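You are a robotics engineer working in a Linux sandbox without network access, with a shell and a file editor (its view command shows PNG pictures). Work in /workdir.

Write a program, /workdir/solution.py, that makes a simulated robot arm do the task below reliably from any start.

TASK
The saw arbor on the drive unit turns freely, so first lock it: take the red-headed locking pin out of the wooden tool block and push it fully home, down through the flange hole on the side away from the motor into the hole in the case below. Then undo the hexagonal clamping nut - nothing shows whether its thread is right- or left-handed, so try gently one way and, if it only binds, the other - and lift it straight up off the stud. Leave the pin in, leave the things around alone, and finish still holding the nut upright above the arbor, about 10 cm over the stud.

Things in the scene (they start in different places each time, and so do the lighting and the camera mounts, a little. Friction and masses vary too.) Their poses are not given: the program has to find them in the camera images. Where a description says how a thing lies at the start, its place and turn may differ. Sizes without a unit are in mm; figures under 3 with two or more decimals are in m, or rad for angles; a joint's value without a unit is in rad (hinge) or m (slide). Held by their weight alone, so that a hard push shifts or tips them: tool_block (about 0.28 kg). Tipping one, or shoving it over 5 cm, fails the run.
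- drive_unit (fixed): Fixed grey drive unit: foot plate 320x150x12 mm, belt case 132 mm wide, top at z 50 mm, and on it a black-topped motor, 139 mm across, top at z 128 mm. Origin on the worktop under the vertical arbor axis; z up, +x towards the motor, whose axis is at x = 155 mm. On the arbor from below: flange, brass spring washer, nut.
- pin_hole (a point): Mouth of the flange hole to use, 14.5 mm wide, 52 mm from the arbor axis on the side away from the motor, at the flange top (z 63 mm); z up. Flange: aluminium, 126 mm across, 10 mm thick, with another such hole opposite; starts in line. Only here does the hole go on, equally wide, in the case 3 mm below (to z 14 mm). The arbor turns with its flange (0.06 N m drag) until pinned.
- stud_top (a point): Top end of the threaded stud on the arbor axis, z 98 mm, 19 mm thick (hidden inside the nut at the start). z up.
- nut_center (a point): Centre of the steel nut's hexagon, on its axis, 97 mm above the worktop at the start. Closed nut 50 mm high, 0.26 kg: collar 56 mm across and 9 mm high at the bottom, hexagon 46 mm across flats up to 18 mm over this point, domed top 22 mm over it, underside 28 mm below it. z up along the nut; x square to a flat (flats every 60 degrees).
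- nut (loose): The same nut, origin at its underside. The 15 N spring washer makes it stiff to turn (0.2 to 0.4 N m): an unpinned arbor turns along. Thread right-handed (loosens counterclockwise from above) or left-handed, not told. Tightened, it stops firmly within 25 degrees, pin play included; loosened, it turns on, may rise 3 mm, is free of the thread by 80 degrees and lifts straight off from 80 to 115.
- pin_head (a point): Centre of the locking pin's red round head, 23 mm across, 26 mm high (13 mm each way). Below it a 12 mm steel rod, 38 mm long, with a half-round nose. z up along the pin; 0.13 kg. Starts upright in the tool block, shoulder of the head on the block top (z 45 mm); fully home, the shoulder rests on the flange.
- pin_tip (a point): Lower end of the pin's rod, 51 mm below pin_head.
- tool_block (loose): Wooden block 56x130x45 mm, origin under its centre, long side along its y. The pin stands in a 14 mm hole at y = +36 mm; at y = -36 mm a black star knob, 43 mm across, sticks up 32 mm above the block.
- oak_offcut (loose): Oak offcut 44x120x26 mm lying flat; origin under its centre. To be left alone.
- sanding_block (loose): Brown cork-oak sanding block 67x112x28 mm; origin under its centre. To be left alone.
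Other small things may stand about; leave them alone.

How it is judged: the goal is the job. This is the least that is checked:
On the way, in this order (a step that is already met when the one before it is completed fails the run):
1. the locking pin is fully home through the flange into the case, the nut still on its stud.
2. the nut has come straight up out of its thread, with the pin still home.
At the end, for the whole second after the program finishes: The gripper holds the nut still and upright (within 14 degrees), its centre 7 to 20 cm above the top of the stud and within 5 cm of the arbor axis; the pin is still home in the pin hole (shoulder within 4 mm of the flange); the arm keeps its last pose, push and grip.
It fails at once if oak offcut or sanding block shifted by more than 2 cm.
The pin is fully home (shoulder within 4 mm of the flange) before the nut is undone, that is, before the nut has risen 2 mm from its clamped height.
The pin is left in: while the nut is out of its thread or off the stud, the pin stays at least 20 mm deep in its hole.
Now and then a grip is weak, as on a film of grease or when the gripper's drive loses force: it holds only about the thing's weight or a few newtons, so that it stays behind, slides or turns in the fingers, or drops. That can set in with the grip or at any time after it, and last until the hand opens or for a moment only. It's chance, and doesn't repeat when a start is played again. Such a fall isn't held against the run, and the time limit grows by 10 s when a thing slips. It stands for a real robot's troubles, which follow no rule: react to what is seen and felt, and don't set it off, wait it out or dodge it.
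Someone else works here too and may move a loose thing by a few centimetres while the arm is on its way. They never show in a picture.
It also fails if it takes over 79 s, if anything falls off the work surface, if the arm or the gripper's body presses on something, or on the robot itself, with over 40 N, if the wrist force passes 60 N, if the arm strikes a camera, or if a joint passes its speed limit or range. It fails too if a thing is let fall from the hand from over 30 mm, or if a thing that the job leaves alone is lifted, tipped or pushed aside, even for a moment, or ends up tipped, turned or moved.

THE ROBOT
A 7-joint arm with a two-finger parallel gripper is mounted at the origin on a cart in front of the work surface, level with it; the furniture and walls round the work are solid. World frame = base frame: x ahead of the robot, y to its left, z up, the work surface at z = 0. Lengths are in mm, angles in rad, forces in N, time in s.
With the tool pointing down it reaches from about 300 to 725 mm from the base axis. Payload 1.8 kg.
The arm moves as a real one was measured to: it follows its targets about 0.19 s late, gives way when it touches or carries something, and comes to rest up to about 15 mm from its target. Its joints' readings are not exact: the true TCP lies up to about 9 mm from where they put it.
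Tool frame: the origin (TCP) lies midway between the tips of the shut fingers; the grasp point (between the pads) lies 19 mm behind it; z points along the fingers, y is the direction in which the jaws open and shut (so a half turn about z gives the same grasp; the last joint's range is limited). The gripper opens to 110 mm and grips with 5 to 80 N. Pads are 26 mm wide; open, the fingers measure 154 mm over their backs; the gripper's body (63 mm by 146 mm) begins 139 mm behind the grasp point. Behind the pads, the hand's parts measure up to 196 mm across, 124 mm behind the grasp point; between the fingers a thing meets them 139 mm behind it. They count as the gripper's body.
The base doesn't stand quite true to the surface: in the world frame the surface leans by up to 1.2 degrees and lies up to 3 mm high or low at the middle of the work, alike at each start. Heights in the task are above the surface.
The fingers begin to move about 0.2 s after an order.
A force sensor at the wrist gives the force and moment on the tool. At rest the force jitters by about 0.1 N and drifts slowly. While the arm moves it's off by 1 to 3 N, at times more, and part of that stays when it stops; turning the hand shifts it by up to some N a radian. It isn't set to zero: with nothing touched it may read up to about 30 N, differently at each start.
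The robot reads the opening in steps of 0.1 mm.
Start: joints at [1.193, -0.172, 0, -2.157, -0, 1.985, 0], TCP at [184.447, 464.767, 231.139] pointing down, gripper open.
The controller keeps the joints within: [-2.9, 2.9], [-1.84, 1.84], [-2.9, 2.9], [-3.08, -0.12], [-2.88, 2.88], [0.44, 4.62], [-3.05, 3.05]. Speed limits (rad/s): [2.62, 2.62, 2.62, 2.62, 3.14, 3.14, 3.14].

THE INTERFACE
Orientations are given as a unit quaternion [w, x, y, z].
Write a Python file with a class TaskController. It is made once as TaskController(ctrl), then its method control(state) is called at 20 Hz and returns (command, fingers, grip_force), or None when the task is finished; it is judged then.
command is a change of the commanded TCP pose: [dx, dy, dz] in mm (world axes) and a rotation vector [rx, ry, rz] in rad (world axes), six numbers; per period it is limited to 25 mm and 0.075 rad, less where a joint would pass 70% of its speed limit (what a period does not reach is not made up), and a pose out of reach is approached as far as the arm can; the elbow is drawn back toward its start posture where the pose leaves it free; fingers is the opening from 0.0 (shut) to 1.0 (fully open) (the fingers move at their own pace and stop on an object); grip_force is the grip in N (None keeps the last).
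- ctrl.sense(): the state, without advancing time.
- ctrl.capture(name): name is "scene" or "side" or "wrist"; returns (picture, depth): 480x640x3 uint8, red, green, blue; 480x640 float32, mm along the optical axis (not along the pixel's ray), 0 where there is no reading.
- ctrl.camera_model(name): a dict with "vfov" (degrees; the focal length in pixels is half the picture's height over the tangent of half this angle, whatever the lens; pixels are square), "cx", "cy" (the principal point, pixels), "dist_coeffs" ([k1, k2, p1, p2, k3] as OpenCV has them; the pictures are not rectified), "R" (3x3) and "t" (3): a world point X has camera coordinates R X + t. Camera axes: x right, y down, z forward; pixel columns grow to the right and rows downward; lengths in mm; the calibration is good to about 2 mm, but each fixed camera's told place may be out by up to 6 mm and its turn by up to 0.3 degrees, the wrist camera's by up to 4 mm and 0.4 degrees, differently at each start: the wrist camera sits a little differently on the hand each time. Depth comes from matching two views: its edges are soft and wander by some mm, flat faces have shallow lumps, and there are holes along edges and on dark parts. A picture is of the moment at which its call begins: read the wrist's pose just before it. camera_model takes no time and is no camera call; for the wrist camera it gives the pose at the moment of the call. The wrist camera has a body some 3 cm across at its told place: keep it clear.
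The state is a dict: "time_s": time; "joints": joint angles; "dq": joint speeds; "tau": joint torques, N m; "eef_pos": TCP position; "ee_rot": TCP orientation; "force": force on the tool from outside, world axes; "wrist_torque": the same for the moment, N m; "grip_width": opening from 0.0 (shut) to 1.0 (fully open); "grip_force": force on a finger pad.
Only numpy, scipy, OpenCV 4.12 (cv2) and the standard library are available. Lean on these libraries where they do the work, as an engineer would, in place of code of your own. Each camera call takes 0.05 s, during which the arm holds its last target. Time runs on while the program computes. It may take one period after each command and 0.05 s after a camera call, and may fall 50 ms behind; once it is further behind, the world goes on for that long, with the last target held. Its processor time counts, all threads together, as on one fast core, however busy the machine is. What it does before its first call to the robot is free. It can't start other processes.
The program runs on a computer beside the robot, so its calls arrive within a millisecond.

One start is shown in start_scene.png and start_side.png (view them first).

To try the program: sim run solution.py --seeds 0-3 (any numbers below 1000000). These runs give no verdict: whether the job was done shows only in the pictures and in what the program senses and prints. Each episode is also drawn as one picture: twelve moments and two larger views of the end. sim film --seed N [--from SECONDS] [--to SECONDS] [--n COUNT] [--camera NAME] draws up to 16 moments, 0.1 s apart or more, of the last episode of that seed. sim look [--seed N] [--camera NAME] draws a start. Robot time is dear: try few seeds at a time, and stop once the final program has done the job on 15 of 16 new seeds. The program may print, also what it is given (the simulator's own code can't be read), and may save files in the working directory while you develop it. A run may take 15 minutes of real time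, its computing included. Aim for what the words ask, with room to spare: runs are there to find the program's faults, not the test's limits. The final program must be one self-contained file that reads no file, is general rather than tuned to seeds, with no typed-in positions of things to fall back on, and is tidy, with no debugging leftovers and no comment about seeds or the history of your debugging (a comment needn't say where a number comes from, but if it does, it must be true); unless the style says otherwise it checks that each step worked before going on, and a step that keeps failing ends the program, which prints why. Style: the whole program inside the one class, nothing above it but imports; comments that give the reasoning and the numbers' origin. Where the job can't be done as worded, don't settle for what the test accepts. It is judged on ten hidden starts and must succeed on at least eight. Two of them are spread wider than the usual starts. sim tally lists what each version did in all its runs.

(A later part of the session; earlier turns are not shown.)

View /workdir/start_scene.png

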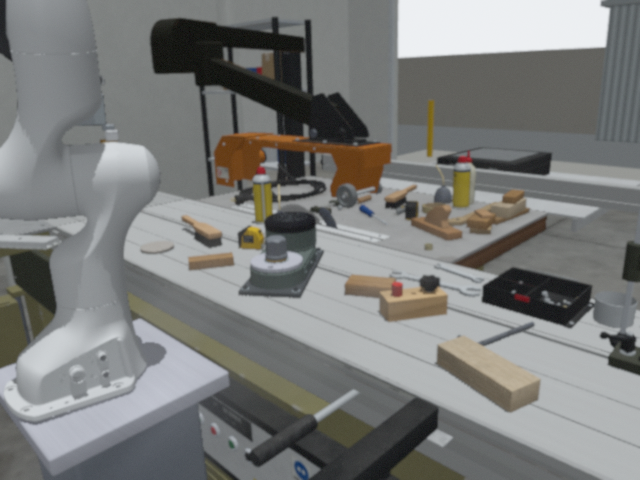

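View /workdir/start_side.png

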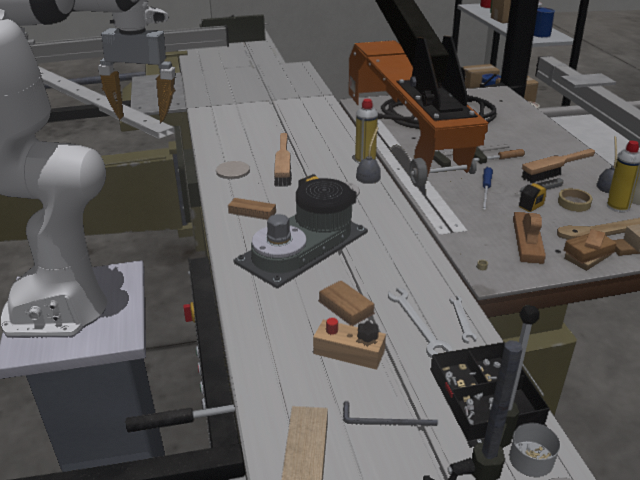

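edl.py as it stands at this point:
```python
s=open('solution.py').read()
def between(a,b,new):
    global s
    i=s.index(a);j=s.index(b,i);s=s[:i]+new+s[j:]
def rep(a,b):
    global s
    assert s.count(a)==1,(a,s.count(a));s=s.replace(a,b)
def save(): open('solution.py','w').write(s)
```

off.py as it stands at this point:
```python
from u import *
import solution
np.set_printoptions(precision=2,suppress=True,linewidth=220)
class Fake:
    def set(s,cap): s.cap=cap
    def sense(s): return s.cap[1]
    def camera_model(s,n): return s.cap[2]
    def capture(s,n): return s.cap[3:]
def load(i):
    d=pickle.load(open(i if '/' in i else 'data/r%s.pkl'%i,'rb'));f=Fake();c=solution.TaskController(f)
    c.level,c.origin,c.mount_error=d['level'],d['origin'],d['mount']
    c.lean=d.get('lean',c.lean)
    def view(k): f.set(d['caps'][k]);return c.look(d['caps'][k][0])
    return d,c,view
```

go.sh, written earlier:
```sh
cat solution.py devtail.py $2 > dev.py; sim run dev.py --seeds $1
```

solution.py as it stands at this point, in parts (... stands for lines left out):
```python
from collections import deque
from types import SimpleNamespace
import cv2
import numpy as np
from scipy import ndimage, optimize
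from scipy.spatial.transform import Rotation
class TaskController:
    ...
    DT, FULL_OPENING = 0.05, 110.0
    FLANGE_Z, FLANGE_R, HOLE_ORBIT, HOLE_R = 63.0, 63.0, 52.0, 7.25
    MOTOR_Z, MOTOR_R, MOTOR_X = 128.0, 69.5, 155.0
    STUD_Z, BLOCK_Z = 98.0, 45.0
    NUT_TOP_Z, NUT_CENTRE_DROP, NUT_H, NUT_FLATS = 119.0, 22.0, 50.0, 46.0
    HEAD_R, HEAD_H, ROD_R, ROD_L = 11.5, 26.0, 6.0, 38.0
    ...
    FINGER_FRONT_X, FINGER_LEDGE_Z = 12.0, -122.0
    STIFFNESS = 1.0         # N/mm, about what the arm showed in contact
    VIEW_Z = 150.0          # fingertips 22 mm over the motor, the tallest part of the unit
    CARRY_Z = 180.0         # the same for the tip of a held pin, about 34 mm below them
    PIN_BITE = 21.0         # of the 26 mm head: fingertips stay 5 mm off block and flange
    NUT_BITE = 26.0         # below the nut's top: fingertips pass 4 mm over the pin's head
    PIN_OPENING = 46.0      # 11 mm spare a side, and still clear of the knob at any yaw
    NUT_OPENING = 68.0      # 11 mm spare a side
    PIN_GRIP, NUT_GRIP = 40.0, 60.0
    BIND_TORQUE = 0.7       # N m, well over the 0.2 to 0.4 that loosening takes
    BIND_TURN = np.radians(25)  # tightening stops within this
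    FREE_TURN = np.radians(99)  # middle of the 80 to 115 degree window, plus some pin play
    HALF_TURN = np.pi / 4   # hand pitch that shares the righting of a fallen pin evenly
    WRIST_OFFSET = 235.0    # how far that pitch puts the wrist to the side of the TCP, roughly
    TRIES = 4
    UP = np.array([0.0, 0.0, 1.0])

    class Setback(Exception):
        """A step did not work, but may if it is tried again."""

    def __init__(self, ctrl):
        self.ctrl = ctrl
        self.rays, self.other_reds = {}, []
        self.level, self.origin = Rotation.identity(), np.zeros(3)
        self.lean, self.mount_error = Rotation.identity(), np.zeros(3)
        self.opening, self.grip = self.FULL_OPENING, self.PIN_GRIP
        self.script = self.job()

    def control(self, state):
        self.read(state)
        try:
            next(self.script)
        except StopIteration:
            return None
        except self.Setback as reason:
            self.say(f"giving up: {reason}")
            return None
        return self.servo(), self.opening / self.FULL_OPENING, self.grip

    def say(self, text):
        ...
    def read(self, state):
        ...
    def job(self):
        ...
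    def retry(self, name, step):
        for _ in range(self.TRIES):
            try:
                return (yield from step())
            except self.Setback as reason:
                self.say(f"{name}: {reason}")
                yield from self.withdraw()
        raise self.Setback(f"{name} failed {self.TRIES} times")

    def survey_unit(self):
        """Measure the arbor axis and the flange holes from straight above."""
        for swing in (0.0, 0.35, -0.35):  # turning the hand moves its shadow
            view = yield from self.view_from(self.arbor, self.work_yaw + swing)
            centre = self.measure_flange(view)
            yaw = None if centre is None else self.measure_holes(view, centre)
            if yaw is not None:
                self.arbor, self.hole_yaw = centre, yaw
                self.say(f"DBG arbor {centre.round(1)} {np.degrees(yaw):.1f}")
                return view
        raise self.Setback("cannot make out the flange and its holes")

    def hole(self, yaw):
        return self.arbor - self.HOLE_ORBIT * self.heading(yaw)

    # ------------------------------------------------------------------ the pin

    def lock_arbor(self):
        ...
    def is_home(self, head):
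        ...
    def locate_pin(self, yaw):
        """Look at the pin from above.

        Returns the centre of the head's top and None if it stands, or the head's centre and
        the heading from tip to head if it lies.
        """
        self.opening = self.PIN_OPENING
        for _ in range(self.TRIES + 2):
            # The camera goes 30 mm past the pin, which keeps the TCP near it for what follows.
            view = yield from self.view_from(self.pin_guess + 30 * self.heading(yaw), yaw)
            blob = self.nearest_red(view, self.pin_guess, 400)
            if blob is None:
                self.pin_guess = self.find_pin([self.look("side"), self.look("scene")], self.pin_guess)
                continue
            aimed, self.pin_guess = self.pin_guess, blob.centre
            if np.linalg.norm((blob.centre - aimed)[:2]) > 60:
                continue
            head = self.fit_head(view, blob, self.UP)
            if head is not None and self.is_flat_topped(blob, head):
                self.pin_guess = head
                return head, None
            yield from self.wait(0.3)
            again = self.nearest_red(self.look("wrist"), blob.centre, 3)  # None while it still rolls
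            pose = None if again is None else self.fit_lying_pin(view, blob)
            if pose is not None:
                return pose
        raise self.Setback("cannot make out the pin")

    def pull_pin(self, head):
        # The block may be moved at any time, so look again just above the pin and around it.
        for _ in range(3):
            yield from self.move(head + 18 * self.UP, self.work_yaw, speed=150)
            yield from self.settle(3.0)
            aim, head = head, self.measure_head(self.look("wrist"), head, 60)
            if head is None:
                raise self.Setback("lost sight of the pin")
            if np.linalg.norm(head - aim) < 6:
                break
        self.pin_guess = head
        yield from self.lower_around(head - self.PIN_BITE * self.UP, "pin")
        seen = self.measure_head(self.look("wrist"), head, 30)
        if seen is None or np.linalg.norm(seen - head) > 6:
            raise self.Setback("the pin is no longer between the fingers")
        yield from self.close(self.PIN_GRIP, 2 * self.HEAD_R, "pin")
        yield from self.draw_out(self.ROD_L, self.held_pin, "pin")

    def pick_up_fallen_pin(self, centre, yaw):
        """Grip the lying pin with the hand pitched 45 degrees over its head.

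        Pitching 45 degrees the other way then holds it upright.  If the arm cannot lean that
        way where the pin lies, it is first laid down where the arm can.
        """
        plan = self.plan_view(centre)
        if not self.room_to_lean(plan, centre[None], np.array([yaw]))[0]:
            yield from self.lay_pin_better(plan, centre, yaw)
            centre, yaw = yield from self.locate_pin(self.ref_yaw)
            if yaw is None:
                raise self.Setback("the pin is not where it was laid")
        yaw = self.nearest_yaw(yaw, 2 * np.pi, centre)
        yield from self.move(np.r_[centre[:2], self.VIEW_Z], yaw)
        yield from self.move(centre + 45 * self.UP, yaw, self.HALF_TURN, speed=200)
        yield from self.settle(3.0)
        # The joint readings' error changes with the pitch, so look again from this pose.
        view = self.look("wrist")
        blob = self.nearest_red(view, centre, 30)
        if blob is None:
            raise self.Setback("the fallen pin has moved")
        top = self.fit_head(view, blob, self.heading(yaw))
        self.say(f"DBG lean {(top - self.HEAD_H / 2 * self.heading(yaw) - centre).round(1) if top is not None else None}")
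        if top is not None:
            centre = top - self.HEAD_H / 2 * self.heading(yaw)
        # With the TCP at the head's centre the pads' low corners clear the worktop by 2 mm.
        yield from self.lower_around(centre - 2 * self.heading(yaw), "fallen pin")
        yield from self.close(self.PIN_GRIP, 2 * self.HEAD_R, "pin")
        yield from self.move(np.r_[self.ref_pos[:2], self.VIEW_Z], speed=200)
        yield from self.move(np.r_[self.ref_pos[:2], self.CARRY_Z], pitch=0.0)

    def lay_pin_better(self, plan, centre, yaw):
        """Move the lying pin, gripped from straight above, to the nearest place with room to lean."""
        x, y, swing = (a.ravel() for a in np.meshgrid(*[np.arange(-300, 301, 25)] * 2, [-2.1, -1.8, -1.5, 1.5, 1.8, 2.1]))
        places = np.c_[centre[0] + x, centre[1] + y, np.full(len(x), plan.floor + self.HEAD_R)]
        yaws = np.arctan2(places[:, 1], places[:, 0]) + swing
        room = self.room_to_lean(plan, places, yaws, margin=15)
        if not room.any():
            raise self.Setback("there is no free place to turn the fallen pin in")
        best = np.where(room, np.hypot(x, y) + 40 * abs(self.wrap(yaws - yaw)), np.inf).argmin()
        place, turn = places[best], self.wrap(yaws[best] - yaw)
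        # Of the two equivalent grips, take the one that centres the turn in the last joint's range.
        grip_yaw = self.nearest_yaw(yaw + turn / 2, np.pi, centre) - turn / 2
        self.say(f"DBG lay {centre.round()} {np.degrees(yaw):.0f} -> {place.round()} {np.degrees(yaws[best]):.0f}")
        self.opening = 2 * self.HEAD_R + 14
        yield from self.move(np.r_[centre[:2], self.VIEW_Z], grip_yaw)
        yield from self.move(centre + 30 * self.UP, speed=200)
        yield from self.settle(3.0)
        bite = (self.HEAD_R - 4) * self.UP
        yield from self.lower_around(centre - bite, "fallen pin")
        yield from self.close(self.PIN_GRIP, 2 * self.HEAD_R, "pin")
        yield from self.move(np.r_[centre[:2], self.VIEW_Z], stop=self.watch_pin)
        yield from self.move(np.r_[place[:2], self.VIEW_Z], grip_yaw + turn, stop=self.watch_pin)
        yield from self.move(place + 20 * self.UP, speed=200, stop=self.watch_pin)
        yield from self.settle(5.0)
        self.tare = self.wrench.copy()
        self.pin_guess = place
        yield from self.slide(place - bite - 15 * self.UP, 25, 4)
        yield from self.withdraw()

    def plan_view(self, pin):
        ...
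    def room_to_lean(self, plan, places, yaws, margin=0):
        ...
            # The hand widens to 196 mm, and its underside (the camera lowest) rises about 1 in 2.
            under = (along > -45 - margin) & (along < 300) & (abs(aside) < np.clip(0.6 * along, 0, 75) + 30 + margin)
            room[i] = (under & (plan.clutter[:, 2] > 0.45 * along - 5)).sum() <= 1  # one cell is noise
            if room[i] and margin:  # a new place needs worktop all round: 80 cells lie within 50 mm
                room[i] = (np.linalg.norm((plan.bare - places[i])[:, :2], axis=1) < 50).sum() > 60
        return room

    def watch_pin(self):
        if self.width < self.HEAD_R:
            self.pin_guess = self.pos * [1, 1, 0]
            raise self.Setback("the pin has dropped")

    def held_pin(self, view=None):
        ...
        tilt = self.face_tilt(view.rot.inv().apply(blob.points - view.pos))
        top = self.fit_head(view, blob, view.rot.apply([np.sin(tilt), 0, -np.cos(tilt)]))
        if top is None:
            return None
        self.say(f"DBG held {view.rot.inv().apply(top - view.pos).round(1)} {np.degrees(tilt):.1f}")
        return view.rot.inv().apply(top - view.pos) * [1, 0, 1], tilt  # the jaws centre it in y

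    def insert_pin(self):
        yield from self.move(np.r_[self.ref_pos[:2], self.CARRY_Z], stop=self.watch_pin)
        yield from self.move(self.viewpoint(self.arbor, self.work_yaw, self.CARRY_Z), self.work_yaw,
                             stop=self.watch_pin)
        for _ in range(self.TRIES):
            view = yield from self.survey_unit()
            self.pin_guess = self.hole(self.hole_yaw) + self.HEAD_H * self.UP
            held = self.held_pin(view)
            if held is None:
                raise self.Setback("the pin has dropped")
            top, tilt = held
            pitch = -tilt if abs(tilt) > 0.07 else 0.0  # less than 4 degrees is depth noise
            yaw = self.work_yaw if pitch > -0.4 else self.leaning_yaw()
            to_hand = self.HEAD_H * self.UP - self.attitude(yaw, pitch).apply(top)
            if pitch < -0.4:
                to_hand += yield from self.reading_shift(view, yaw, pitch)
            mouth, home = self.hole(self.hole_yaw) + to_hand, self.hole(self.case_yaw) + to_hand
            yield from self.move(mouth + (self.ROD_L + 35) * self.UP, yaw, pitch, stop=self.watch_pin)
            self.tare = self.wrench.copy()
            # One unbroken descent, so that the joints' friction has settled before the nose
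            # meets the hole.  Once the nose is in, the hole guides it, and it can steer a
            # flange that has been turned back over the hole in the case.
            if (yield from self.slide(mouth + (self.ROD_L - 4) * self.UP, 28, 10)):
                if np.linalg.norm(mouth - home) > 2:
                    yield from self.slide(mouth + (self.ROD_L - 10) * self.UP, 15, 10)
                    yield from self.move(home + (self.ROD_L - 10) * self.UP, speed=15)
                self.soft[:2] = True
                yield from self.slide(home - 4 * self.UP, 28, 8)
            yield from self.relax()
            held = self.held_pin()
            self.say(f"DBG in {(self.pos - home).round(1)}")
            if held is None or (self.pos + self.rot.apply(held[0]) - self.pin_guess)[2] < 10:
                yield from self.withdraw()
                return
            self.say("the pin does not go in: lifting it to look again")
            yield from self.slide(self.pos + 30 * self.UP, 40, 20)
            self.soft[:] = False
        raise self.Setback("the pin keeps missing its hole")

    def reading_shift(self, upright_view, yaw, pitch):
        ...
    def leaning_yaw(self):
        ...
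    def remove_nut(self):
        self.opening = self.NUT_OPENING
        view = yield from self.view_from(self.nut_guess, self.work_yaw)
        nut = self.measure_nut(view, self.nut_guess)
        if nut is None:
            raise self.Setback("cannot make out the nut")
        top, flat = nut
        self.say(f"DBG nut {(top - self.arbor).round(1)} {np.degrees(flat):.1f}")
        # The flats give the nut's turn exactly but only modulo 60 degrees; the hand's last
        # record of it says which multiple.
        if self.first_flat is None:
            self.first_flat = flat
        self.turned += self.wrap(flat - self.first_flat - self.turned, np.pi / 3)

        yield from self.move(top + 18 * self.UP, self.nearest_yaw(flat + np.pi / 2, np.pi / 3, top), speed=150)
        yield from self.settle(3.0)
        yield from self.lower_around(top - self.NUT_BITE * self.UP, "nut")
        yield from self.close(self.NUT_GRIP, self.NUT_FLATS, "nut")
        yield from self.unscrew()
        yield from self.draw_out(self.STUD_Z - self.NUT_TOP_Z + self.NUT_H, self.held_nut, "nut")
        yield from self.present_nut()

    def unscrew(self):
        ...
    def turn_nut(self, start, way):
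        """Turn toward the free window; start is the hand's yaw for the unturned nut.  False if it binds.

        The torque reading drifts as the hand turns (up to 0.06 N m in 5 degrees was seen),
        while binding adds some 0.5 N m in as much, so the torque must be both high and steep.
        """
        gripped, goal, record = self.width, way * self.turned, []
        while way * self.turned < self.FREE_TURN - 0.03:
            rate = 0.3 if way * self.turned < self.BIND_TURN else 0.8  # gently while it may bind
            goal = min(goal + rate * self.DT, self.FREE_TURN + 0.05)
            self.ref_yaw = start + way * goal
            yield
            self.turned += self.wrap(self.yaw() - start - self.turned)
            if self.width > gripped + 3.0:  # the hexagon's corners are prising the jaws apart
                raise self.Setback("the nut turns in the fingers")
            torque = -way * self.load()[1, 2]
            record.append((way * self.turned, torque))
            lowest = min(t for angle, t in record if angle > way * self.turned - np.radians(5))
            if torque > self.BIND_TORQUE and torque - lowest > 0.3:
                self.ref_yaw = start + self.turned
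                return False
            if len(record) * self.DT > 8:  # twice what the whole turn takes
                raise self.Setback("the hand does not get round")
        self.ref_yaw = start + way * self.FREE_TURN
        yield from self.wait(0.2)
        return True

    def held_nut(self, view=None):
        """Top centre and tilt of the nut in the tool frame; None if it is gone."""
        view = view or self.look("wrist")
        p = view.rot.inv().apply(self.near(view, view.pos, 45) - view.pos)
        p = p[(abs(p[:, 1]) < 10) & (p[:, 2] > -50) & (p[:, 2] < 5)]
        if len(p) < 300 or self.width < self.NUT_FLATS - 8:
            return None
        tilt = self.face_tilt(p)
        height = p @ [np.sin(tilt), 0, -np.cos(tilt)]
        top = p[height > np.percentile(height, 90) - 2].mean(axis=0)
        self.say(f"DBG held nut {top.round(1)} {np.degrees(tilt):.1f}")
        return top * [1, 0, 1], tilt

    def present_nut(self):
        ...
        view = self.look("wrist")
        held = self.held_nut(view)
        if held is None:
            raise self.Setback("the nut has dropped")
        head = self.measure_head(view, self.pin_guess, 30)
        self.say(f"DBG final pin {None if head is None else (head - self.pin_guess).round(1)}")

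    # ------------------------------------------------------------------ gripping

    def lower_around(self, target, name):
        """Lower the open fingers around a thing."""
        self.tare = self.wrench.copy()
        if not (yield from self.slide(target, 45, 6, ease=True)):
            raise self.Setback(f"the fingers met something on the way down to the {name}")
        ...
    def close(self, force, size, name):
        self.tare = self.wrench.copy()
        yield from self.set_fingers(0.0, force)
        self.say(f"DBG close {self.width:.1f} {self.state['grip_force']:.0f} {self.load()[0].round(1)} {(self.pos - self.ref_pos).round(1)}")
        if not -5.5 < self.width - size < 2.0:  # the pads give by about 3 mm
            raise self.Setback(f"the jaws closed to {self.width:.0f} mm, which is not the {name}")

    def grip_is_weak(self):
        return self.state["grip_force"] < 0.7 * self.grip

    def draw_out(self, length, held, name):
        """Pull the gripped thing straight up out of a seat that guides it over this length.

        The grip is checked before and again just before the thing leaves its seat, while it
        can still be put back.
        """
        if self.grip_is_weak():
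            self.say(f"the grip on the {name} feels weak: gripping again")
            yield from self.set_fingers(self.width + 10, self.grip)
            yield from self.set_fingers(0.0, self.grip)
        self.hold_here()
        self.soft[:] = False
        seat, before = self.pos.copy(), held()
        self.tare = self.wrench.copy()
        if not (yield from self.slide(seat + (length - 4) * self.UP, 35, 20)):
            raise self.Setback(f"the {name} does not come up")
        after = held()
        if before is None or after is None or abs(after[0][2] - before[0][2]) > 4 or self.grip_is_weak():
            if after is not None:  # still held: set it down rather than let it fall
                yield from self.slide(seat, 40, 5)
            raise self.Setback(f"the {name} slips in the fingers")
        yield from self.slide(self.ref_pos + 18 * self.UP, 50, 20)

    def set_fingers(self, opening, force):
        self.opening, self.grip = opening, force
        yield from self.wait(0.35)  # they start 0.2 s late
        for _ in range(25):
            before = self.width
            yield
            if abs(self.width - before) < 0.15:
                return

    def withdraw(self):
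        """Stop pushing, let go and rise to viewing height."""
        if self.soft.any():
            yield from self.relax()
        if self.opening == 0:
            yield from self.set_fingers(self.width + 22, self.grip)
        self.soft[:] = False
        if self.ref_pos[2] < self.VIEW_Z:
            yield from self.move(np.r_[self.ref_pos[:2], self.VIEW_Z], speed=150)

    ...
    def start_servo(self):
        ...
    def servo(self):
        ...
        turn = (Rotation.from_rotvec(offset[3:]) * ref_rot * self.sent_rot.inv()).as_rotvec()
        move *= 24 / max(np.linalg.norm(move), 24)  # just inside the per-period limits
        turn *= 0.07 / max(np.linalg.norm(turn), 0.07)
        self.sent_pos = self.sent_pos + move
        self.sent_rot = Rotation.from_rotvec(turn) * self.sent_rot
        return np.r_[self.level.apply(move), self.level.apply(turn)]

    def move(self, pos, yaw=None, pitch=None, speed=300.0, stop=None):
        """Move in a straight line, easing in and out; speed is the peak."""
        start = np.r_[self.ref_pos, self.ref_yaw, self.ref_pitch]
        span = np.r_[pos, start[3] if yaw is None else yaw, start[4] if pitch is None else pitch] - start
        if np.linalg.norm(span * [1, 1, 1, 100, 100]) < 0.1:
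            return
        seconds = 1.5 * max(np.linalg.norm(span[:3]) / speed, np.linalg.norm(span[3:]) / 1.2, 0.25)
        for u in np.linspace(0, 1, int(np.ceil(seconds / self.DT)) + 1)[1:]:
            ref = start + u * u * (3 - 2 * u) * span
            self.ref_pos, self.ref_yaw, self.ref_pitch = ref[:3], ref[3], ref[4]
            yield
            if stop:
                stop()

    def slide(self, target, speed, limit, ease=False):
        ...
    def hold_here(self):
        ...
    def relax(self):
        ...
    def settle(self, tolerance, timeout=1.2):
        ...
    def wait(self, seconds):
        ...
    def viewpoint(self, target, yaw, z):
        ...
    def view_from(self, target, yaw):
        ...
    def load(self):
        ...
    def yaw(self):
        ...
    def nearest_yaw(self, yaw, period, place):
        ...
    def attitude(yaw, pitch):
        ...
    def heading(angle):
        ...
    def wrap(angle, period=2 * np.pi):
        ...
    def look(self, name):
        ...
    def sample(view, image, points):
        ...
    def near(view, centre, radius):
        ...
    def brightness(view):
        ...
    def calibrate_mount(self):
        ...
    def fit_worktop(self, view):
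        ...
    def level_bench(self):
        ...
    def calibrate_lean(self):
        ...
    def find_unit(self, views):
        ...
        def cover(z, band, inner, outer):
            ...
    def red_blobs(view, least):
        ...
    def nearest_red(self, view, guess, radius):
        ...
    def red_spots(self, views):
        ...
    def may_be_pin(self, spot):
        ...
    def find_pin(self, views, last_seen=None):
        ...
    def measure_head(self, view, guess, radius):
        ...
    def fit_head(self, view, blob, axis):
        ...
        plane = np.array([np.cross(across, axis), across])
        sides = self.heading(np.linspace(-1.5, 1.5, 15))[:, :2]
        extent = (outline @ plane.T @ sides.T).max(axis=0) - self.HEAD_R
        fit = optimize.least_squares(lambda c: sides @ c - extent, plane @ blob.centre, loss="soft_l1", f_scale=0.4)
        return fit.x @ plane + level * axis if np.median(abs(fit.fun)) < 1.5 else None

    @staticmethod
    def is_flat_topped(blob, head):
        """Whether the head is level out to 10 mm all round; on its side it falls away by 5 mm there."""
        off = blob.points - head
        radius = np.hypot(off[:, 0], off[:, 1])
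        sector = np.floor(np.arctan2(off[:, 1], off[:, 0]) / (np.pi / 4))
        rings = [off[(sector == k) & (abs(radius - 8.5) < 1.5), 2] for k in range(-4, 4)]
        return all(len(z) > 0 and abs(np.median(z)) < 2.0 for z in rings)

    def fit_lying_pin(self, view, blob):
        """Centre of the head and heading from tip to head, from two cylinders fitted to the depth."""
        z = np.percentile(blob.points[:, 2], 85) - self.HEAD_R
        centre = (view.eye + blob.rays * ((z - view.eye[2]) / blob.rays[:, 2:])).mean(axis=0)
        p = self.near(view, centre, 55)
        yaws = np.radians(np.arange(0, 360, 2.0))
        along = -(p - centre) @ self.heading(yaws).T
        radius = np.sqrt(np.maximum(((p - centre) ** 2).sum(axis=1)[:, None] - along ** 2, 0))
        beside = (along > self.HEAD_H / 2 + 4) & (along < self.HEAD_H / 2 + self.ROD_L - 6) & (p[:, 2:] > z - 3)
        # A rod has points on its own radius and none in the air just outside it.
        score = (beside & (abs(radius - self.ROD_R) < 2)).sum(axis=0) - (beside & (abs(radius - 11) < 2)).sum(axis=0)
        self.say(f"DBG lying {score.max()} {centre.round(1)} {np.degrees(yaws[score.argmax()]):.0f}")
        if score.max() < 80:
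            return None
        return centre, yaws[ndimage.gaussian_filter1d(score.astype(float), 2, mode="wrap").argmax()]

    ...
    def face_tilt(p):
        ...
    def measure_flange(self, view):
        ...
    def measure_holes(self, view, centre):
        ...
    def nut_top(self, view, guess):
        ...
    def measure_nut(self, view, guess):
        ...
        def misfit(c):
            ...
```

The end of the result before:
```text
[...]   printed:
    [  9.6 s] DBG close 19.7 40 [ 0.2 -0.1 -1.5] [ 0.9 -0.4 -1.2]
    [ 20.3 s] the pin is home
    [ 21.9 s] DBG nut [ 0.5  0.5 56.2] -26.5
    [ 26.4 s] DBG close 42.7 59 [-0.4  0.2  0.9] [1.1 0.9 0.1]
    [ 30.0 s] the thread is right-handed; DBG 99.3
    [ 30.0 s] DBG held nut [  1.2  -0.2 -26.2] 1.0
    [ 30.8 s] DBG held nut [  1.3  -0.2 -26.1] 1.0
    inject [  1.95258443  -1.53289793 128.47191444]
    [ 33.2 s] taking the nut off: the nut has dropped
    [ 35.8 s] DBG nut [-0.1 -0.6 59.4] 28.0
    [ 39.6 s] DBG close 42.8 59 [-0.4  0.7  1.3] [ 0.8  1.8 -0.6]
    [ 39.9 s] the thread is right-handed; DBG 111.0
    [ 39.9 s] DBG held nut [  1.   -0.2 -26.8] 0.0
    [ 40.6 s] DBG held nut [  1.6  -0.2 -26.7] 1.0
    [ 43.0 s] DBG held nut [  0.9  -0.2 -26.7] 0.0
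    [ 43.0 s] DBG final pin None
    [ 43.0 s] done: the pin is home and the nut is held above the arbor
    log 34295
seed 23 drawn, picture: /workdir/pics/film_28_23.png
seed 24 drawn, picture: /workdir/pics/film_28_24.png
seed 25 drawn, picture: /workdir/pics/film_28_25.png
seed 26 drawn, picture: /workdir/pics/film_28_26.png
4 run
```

```bash
cd /workdir; cat > ed4.py <<'E'
from edl import *
import edl
rep('''        """A step did not work, but may if it is tried again."""
''','''        """A step did not work, but may if the hand lets go and it is tried again."""

    class Failure(Exception):
        """The job cannot go on."""
''')
between('        self.script = self.job()','        return self.servo()','''        self.holding = None  # name of the thing in the jaws
        self.script = self.job()

    def control(self, state):
        self.read(state)
        try:
            if self.holding and self.width < self.HEAD_R:
                # The jaws have shut on nothing: break off whatever step is under way.
                lost, self.holding = self.holding, None
                if lost == "pin":
                    self.pin_guess = self.pos * [1, 1, 0]
                self.script.throw(self.Setback(f"the {lost} has slipped out of the fingers"))
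            else:
                next(self.script)
        except StopIteration:
            return None
        except (self.Setback, self.Failure) as reason:
            self.say(f"giving up: {reason}")
            return None
''')
rep('raise self.Setback(f"{name} failed','raise self.Failure(f"{name} failed')
between('    def survey_unit','    def hole(','''    def survey_unit(self):
        """Measure the arbor axis and the flange holes from straight above."""
        for swing in (0.0, 0.35, -0.35):  # turning the hand moves its shadow
            view = yield from self.view_from(self.arbor, self.work_yaw + swing)
            centre = self.measure_flange(view)
            yaw = None if centre is None else self.measure_holes(view, centre)
            if yaw is not None:
                self.arbor, self.hole_yaw = centre, yaw
                self.say(f"DBG arbor {centre.round(1)} {np.degrees(yaw):.1f}")
                return view
        raise self.Failure("cannot make out the flange and its holes")

''')
between('    def watch_pin','    def insert_pin','''    def held_pin(self):
        """Top centre and tilt of the pin's head in the tool frame; the last known if unclear."""
        view = self.look("wrist")
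        blob = self.nearest_red(view, view.pos, 40)
        if blob is not None:
            tilt = self.face_tilt(view.rot.inv().apply(blob.points - view.pos))
            top = self.fit_head(view, blob, view.rot.apply([np.sin(tilt), 0, -np.cos(tilt)]))
            if top is not None:
                self.in_hand = view.rot.inv().apply(top - view.pos) * [1, 0, 1], tilt  # the jaws centre it in y
                self.say(f"DBG held {self.in_hand[0].round(1)} {np.degrees(tilt):.1f}")
        return self.in_hand

''')
edl.s=edl.s.replace(''',
                             stop=self.watch_pin)''',')').replace(', stop=self.watch_pin','')
rep(', stop=None','');rep('''            if stop:
                stop()
''','')
rep('''            held = self.held_pin(view)
            if held is None:
                raise self.Setback("the pin has dropped")
            top, tilt = held
''','''            top, tilt = self.held_pin()
''')
between('''            held = self.held_pin()
''','''                yield from self.withdraw()''','''            self.say(f"DBG in {(self.pos - home).round(1)}")
            head = self.pos + self.rot.apply(self.held_pin()[0])
            if head[2] - self.pin_guess[2] < 10:  # a nose stopped by the case leaves it 25 mm high
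''')
rep('raise self.Setback("the pin keeps missing','raise self.Failure("the pin keeps missing')
rep('''        yield from self.close(self.PIN_GRIP, 2 * self.HEAD_R, "pin")
        yield from self.draw_out(self.ROD_L, self.held_pin, "pin")
''','''        yield from self.close(self.PIN_GRIP, 2 * self.HEAD_R, "pin")
        self.in_hand = -self.PIN_BITE * self.UP, 0.0
        if not (yield from self.draw_out(self.ROD_L, self.held_pin)):
            raise self.Setback("the pin does not come out")
''')
rep('''        yield from self.move(np.r_[self.ref_pos[:2], self.VIEW_Z], speed=200)
''','''        self.in_hand = self.rot.inv().apply(centre + self.HEAD_H / 2 * self.heading(yaw) - self.pos), self.HALF_TURN
        yield from self.move(np.r_[self.ref_pos[:2], self.VIEW_Z], speed=200)
''')
rep('''        yield from self.unscrew()
        yield from self.draw_out(self.STUD_Z - self.NUT_TOP_Z + self.NUT_H, self.held_nut, "nut")
        yield from self.present_nut()
''','''        self.in_hand = -self.NUT_BITE * self.UP, 0.0
        yield from self.unscrew()
        seat, on_stud = self.pos, self.STUD_Z - (self.NUT_TOP_Z - self.NUT_H)
        if not (yield from self.draw_out(on_stud, self.held_nut)):
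            self.turned -= self.loosening * np.pi / 3  # it must have lagged the hand by a flat
            raise self.Setback("the nut is still in its thread")
        yield from self.present_nut(seat)
''')
rep('''        self.ref_yaw = start + way * self.FREE_TURN
        yield from self.wait(0.2)
''','''        yield from self.move(self.ref_pos, start + way * self.FREE_TURN)
        self.turned = way * self.FREE_TURN
''')
between('    def held_nut','    # ------------------------------------------------------------------ gripping','''    def held_nut(self):
        """Top centre and tilt of the nut in the tool frame; the last known if unclear."""
        view = self.look("wrist")
        p = view.rot.inv().apply(self.near(view, view.pos, 45) - view.pos)
        p = p[(abs(p[:, 1]) < 10) & (p[:, 2] > -50) & (p[:, 2] < 5)]  # between the pads
        if len(p) > 300:
            tilt = self.face_tilt(p)
            height = p @ [np.sin(tilt), 0, -np.cos(tilt)]
            self.in_hand = p[height > np.percentile(height, 90) - 2].mean(axis=0) * [1, 0, 1], tilt
            self.say(f"DBG held nut {self.in_hand[0].round(1)} {np.degrees(tilt):.1f}")
        return self.in_hand

    def present_nut(self, seat):
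        """Raise the nut's centre to 11 cm over the stud and check that it is firmly held and upright."""
        rise = self.STUD_Z - self.FLANGE_Z + 110 + self.NUT_CENTRE_DROP - self.NUT_BITE
        yield from self.move(np.r_[seat[:2], self.arbor[2] + rise], speed=130)
        yield from self.settle(4.0)
        top, tilt = self.held_nut()
        if abs(tilt) > 0.1:  # under half the 14 degrees allowed
            yield from self.move(self.ref_pos, pitch=-tilt)
            yield from self.settle(4.0)
        if self.grip_is_weak() or self.width < self.NUT_FLATS - 8 or -top[2] < 10:
            above = seat + self.NUT_BITE * self.UP - self.attitude(self.ref_yaw, self.ref_pitch).apply(top)
            yield from self.move(above + 45 * self.UP, speed=130)
            self.tare = self.wrench.copy()
            yield from self.slide(above, 35, 6, ease=True)
            raise self.Setback("the nut was barely held, so it went back on the stud")
        head = self.measure_head(self.look("wrist"), self.pin_guess, 30)  # None if the hand hides it
        if head is not None and head[2] - self.pin_guess[2] > 4:
            raise self.Failure("the pin has come up out of its hole")

''')
rep('''        if not -5.5 < self.width - size < 2.0:  # the pads give by about 3 mm
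            raise self.Setback(f"the jaws closed to {self.width:.0f} mm, which is not the {name}")
''','''        if not -8.0 < self.width - size < 2.0:  # the pads were seen to give by 2.5 to 5.5 mm
            raise self.Setback(f"the jaws closed to {self.width:.0f} mm, which is not the {name}")
        self.holding = name
''')
between('    def draw_out','    def set_fingers','''    def draw_out(self, length, held):
        """Pull the gripped thing straight up out of a seat that guides it over this length.

        The grip is checked before, and again just before the thing leaves its seat, while it
        can still be set back.  Returns False if 20 N does not bring it up.
        """
        if self.grip_is_weak():
            self.say(f"the grip on the {self.holding} feels weak: gripping again")
            yield from self.set_fingers(self.width + 10, self.grip)
            yield from self.set_fingers(0.0, self.grip)
        self.hold_here()
        self.soft[:] = False
        seat, (before, _) = self.pos.copy(), held()
        self.tare = self.wrench.copy()
        if not (yield from self.slide(seat + (length - 4) * self.UP, 35, 20)):
            return False
        if abs(held()[0][2] - before[2]) > 6 or self.grip_is_weak():
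            yield from self.slide(seat, 30, 5)
            raise self.Setback(f"the {self.holding} slips in the fingers")
        return (yield from self.slide(self.ref_pos + 18 * self.UP, 50, 20))

''')
rep('''        if self.soft.any():
''','''        self.holding = None
        if self.soft.any():
''')
between('    def is_flat_topped','    def fit_lying_pin','''    def is_flat_topped(blob, head):
        """Whether the head is level 9 mm out; on its side it falls away there in four of eight sectors."""
        off = blob.points - head
        radius = np.hypot(off[:, 0], off[:, 1])
        sector = np.floor(np.arctan2(off[:, 1], off[:, 0]) / (np.pi / 4))
        rings = [off[(sector == k) & (abs(radius - 9) < 1.2), 2] for k in range(-4, 4)]
        return sum(len(z) > 0 and abs(np.median(z)) < 1.5 for z in rings) >= 6

''')
rep('''            if np.linalg.norm(head - aim) < 6:''','''            self.say(f"DBG reaim {(head - aim).round(1)}")
            if np.linalg.norm(head - aim) < 6:''')
rep('''            if np.linalg.norm((blob.centre - aimed)''','''            self.say(f"DBG seen {(blob.centre - aimed).round(1)}")
            if np.linalg.norm((blob.centre - aimed)''')
save()
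E
python3 ed4.py; cat > a10.py <<'E'
from off import *
for f in glob.glob('data/r*'):
    d,c,view=load(f);c.say=lambda s:None
    for k,cap in enumerate(d['caps']):
        if cap[0]=='wrist' and cap[1]['time_s']>1 and cap[1]['grip_force']<1:
            v=view(k)
            if abs(v.pos[2]-150)>8: continue
            b=c.nearest_red(v,np.r_[v.eye[:2],70],70)
            if b is None: continue
            h=c.fit_head(v,b,c.UP);off=b.points-h;r=np.hypot(*off.T[:2]);se=np.floor(np.arctan2(off[:,1],off[:,0])/(np.pi/4))
            print(f,len(b.rays),np.array([np.median(off[(se==k)&(abs(r-9)<1.2),2]) for k in range(-4,4)]),c.is_flat_topped(b,h))
E
python3 a10.py
cat > inj_turn.py <<'E'

_B2=TaskController
class TaskController(_B2):
    def insert_pin(s):
        s._true=s.case_yaw; s.case_yaw+=0.25
        yield from super().insert_pin()
    def say(s,t):
        super().say(t)
        if 'does not go in' in t: s.case_yaw=s._true
E
bash go.sh 27 inj_turn.py; bash go.sh 28-31 inj_pin.py | grep -v "DBG \(arbor\|home\|unit\|held\|close\)"
```

```text
data/r30292.pkl 638 [ 0.15 -0.25 -0.26 -0.23 -0.1  -0.15  0.01  0.58] True
data/r30292.pkl 728 [ 0.01 -0.   -0.29 -0.59  0.04  0.25 -0.16 -0.25] True
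data/r30292.pkl 765 [ 0.38 -0.14  0.42 -0.13 -1.15  0.01  0.47  0.42] True
data/r30292.pkl 747 [ 0.27 -0.28  0.09 -0.16 -0.32 -0.15  0.12  0.29] True
data/r42301.pkl 673 [ 0.03  0.39 -0.2  -0.48 -0.6  -0.28 -0.45 -0.08] True
data/r42301.pkl 773 [-0.1  -0.25 -0.1  -0.53 -0.68 -0.5  -0.17  0.09] True
data/r42301.pkl 793 [-0.03 -0.28  0.17  0.14 -0.05 -0.54 -0.27 -0.09] True
data/r42301.pkl 797 [ 0.04  0.23  0.06  0.13 -0.2  -0.14 -0.13  0.04] True
data/r29071.pkl 650 [ 0.29 -0.02  0.1  -0.46 -0.74 -0.32 -0.32  0.31] True
data/r29071.pkl 776 [ 0.08 -0.04  0.18  0.11  0.36  0.02 -0.24 -0.71] True
data/r29071.pkl 809 [-0.1   0.12 -0.45 -0.08 -0.43 -0.1   0.18  0.18] True
data/r29071.pkl 789 [-0.09  0.16 -0.51 -0.13  0.01 -0.21  0.17  0.17] True
data/r34295.pkl 670 [ 0.23  0.06  0.16 -0.4  -0.53 -1.35 -0.22  0.11] True
data/r34295.pkl 781 [-0.03  0.03  0.02 -0.19 -0.28 -0.45 -0.06  0.04] True
data/r34295.pkl 795 [-0.05  0.25  0.07 -0.24  0.07 -0.39 -0.24 -0.08] True
data/r34295.pkl 792 [-0.19  0.25  0.15 -0.2  -0.4  -0.16 -0.06 -0.32] True
seed 27: ran (44.0 s)
  peaks (forces smoothed over 0.04 s; joint_speed as a share of its limit): {'wrist_N': 10.23, 'joint_speed': 0.33}
  printed:
    [  0.1 s] DBG unit 0.62 [ 0.6  2.4 -0.6]
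    [  3.1 s] DBG arbor [501.   19.1  66.7] 19.5
    [  5.1 s] DBG seen [ 2.6 -3.  16.9]
    [  5.1 s] DBG home [  37.4 -177.1  -17.5]
    [  7.1 s] DBG reaim [ 1.5  1.4 -0. ]
    [  9.6 s] DBG close 19.7 40 [ 0.2 -0.  -0.7] [ 0.2  0.1 -1.7]
    [  9.6 s] DBG held [  0.8  -0.  -22.5] 1.0
    [ 10.6 s] DBG held [  1.   -0.  -22.6] 1.0
    [ 13.7 s] DBG arbor [500.2  19.1  66.7] 19.5
    [ 13.8 s] DBG held [  0.9  -0.  -22.6] 1.0
    [ 18.5 s] DBG in [ 2.7 -0.2 23.4]
    [ 18.5 s] DBG held [  1.   -0.  -22.6] 2.0
    [ 18.5 s] the pin does not go in: lifting it to look again
    [ 20.9 s] DBG arbor [500.4  19.   66.8] 34.8
    [ 21.0 s] DBG held [  0.9  -0.  -22.6] 1.0
    [ 26.1 s] DBG in [ 1.2  2.  -0.6]
    [ 26.1 s] DBG held [  0.9  -0.  -22.6] 1.0
    [ 28.9 s] DBG seen [-6.1 11.6 -0.2]
    [ 28.9 s] DBG home [-0.2 -0.7  0. ]
    [ 28.9 s] the pin is home
    [ 30.2 s] DBG nut [ 0.2  0.4 56.1] 22.4
    [ 33.5 s] DBG close 43.6 59 [-2.5  0.5  3.6] [ 0.5 -0.1 -0.5]
    [ 34.6 s] the nut binds at 16 degrees
    [ 39.5 s] the thread is left-handed; DBG -99.5
    [ 39.5 s] DBG held nut [  1.4  -0.  -26.5] 1.0
    [ 40.3 s] DBG held nut [  1.3  -0.  -26.5] 1.0
    [ 42.6 s] DBG held nut [  1.4  -0.  -26.5] 1.0
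    [ 42.6 s] done: the pin is home and the nut is held above the arbor
    log 54305
seed 27 drawn, picture: /workdir/pics/film_29_27.png
1 run
seed 28: ran (75.89 s, 0.39 s of it while the program computed)
  peaks (forces smoothed over 0.04 s; joint_speed as a share of its limit): {'wrist_N': 7.34, 'joint_speed': 0.68}
  printed:
    [  6.0 s] DBG seen [ 3.7 -6.3 15.2]
    [  8.0 s] DBG reaim [1.9 1.3 0.9]
    [ 13.3 s] locking the arbor: the pin has slipped out of the fingers
    [ 15.0 s] DBG seen [18.8 36.9 27. ]
    [ 15.3 s] DBG lying 386 [479.7 -53.8  17.2] 86
    [ 15.6 s] DBG lay [480. -54.  17.] 86 -> [480. -54.  18.] -127
    [ 32.7 s] DBG seen [-2.5 -6.4  9.8]
    [ 33.1 s] DBG lying 386 [476.5 -61.2  17.9] 234
    [ 39.4 s] DBG lean [-4.4  5.4 -1.5]
    [ 49.5 s] DBG shift [-1.7  8.   1.5]
    [ 53.0 s] DBG in [ 1.7  1.4 -0.2]
    [ 57.3 s] DBG seen [ 1.3  1.5 -0.2]
    [ 57.3 s] the pin is home
    [ 58.8 s] DBG nut [ 0.6  0.3 56.4] 8.7
    [ 65.4 s] the nut binds at 36 degrees
    [ 71.4 s] the thread is left-handed; DBG -99.8
    [ 74.5 s] done: the pin is home and the nut is held above the arbor
    log 34809
seed 29: ran (68.08 s, 0.47 s of it while the program computed)
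  peaks (forces smoothed over 0.04 s; joint_speed as a share of its limit): {'wrist_N': 7.43, 'joint_speed': 0.68}
  printed:
    [  6.3 s] DBG seen [-0.3  2.4 12.6]
    [  7.8 s] DBG reaim [2.1 0.7 0.5]
    [ 12.2 s] locking the arbor: the pin has slipped out of the fingers
    [ 14.4 s] DBG seen [-1.  37.1 50.4]
    [ 14.8 s] DBG lying 369 [561.2 -99.2  40.7] 348
    [ 14.9 s] DBG lay [561. -99.  41.] 348 -> [ 461. -149.   13.] -104
    [ 28.4 s] DBG seen [ 1.9 -6.2  9.6]
    [ 28.7 s] DBG lying 351 [ 463.4 -154.7   12.9] 254
    [ 31.7 s] DBG lean [-7.3  3.1 -2.5]
    [ 43.4 s] DBG shift [-2.6 10.  -1.2]
    [ 47.0 s] DBG in [ 1.7 -0.9 -1.7]
    [ 51.4 s] DBG seen [ 1.3  1.5 -0.4]
    [ 51.4 s] the pin is home
    [ 52.9 s] DBG nut [ 0.4  0.6 56.2] 17.0
    [ 58.7 s] the nut binds at 19 degrees
    [ 63.7 s] the thread is left-handed; DBG -99.9
    [ 66.7 s] done: the pin is home and the nut is held above the arbor
    log 55839
seed 30: ran (72.36 s, 0.51 s of it while the program computed)
  peaks (forces smoothed over 0.04 s; joint_speed as a share of its limit): {'wrist_N': 8.2, 'joint_speed': 0.68}
  printed:
    [  6.2 s] DBG seen [ 2.2 -1.8 12.4]
    [  8.2 s] DBG reaim [1.7 1.9 0.5]
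    [ 13.7 s] locking the arbor: the pin has slipped out of the fingers
    [ 18.2 s] DBG seen [-0.6 -2.9 10.3]
    [ 18.6 s] DBG lying 349 [ 370.6 -207.4   14.2] 174
    [ 18.9 s] DBG lay [ 371. -207.   14.] 174 -> [ 371. -207.   13.] -115
    [ 33.2 s] DBG seen [-3.7  0.4 10.6]
    [ 33.5 s] DBG lying 364 [ 366.5 -207.7   14.4] 248
    [ 39.8 s] DBG lean [-2.6  4.8 -2.2]
    [ 50.6 s] DBG shift [-7.2  0.4 -4.1]
    [ 54.2 s] DBG in [3.  2.  1.5]
    [ 58.1 s] DBG seen [ 0.8  0.5 -0.6]
    [ 58.1 s] the pin is home
    [ 59.6 s] DBG nut [-0.2  0.2 56.1] 29.1
    [ 67.9 s] the thread is right-handed; DBG 100.4
    [ 71.0 s] done: the pin is home and the nut is held above the arbor
    log 47181
seed 31: ran (68.85 s, 0.7 s of it while the program computed)
  peaks (forces smoothed over 0.04 s; joint_speed as a share of its limit): {'wrist_N': 6.07, 'joint_speed': 0.6}
  printed:
    [  6.0 s] DBG seen [ 9.9  4.9 13.5]
    [  8.1 s] DBG reaim [2.3 1.7 1.3]
    [ 13.0 s] locking the arbor: the pin has slipped out of the fingers
    [ 15.2 s] DBG seen [-27.2  51.1  23.1]
    [ 15.6 s] DBG lying 327 [ 514.8 -140.    13.6] 310
    [ 15.9 s] DBG lay [ 515. -140.   14.] 310 -> [515. -90.  14.] -96
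    [ 30.3 s] DBG seen [-0.1 -0.8  9.7]
    [ 30.7 s] DBG lying 308 [514.8 -89.8  13.6] 260
    [ 33.6 s] DBG lean [-6.   2.1 -1.4]
    [ 44.7 s] DBG shift [-6.4 -1.2 -5.5]
    [ 48.3 s] DBG in [2.5 2.  1.9]
    [ 52.7 s] DBG seen [ 1.4 -0.6 -0.6]
    [ 52.7 s] the pin is home
    [ 54.2 s] DBG nut [-0.1  0.1 56.2] 23.2
    [ 59.4 s] the nut binds at 19 degrees
    [ 64.3 s] the thread is left-handed; DBG -100.6
    [ 67.4 s] done: the pin is home and the nut is held above the arbor
    log 25657
seed 28 drawn, picture: /workdir/pics/film_33_28.png
seed 29 drawn, picture: /workdir/pics/film_33_29.png
seed 30 drawn, picture: /workdir/pics/film_33_30.png
seed 31 drawn, picture: /workdir/pics/film_33_31.png
4 run
```

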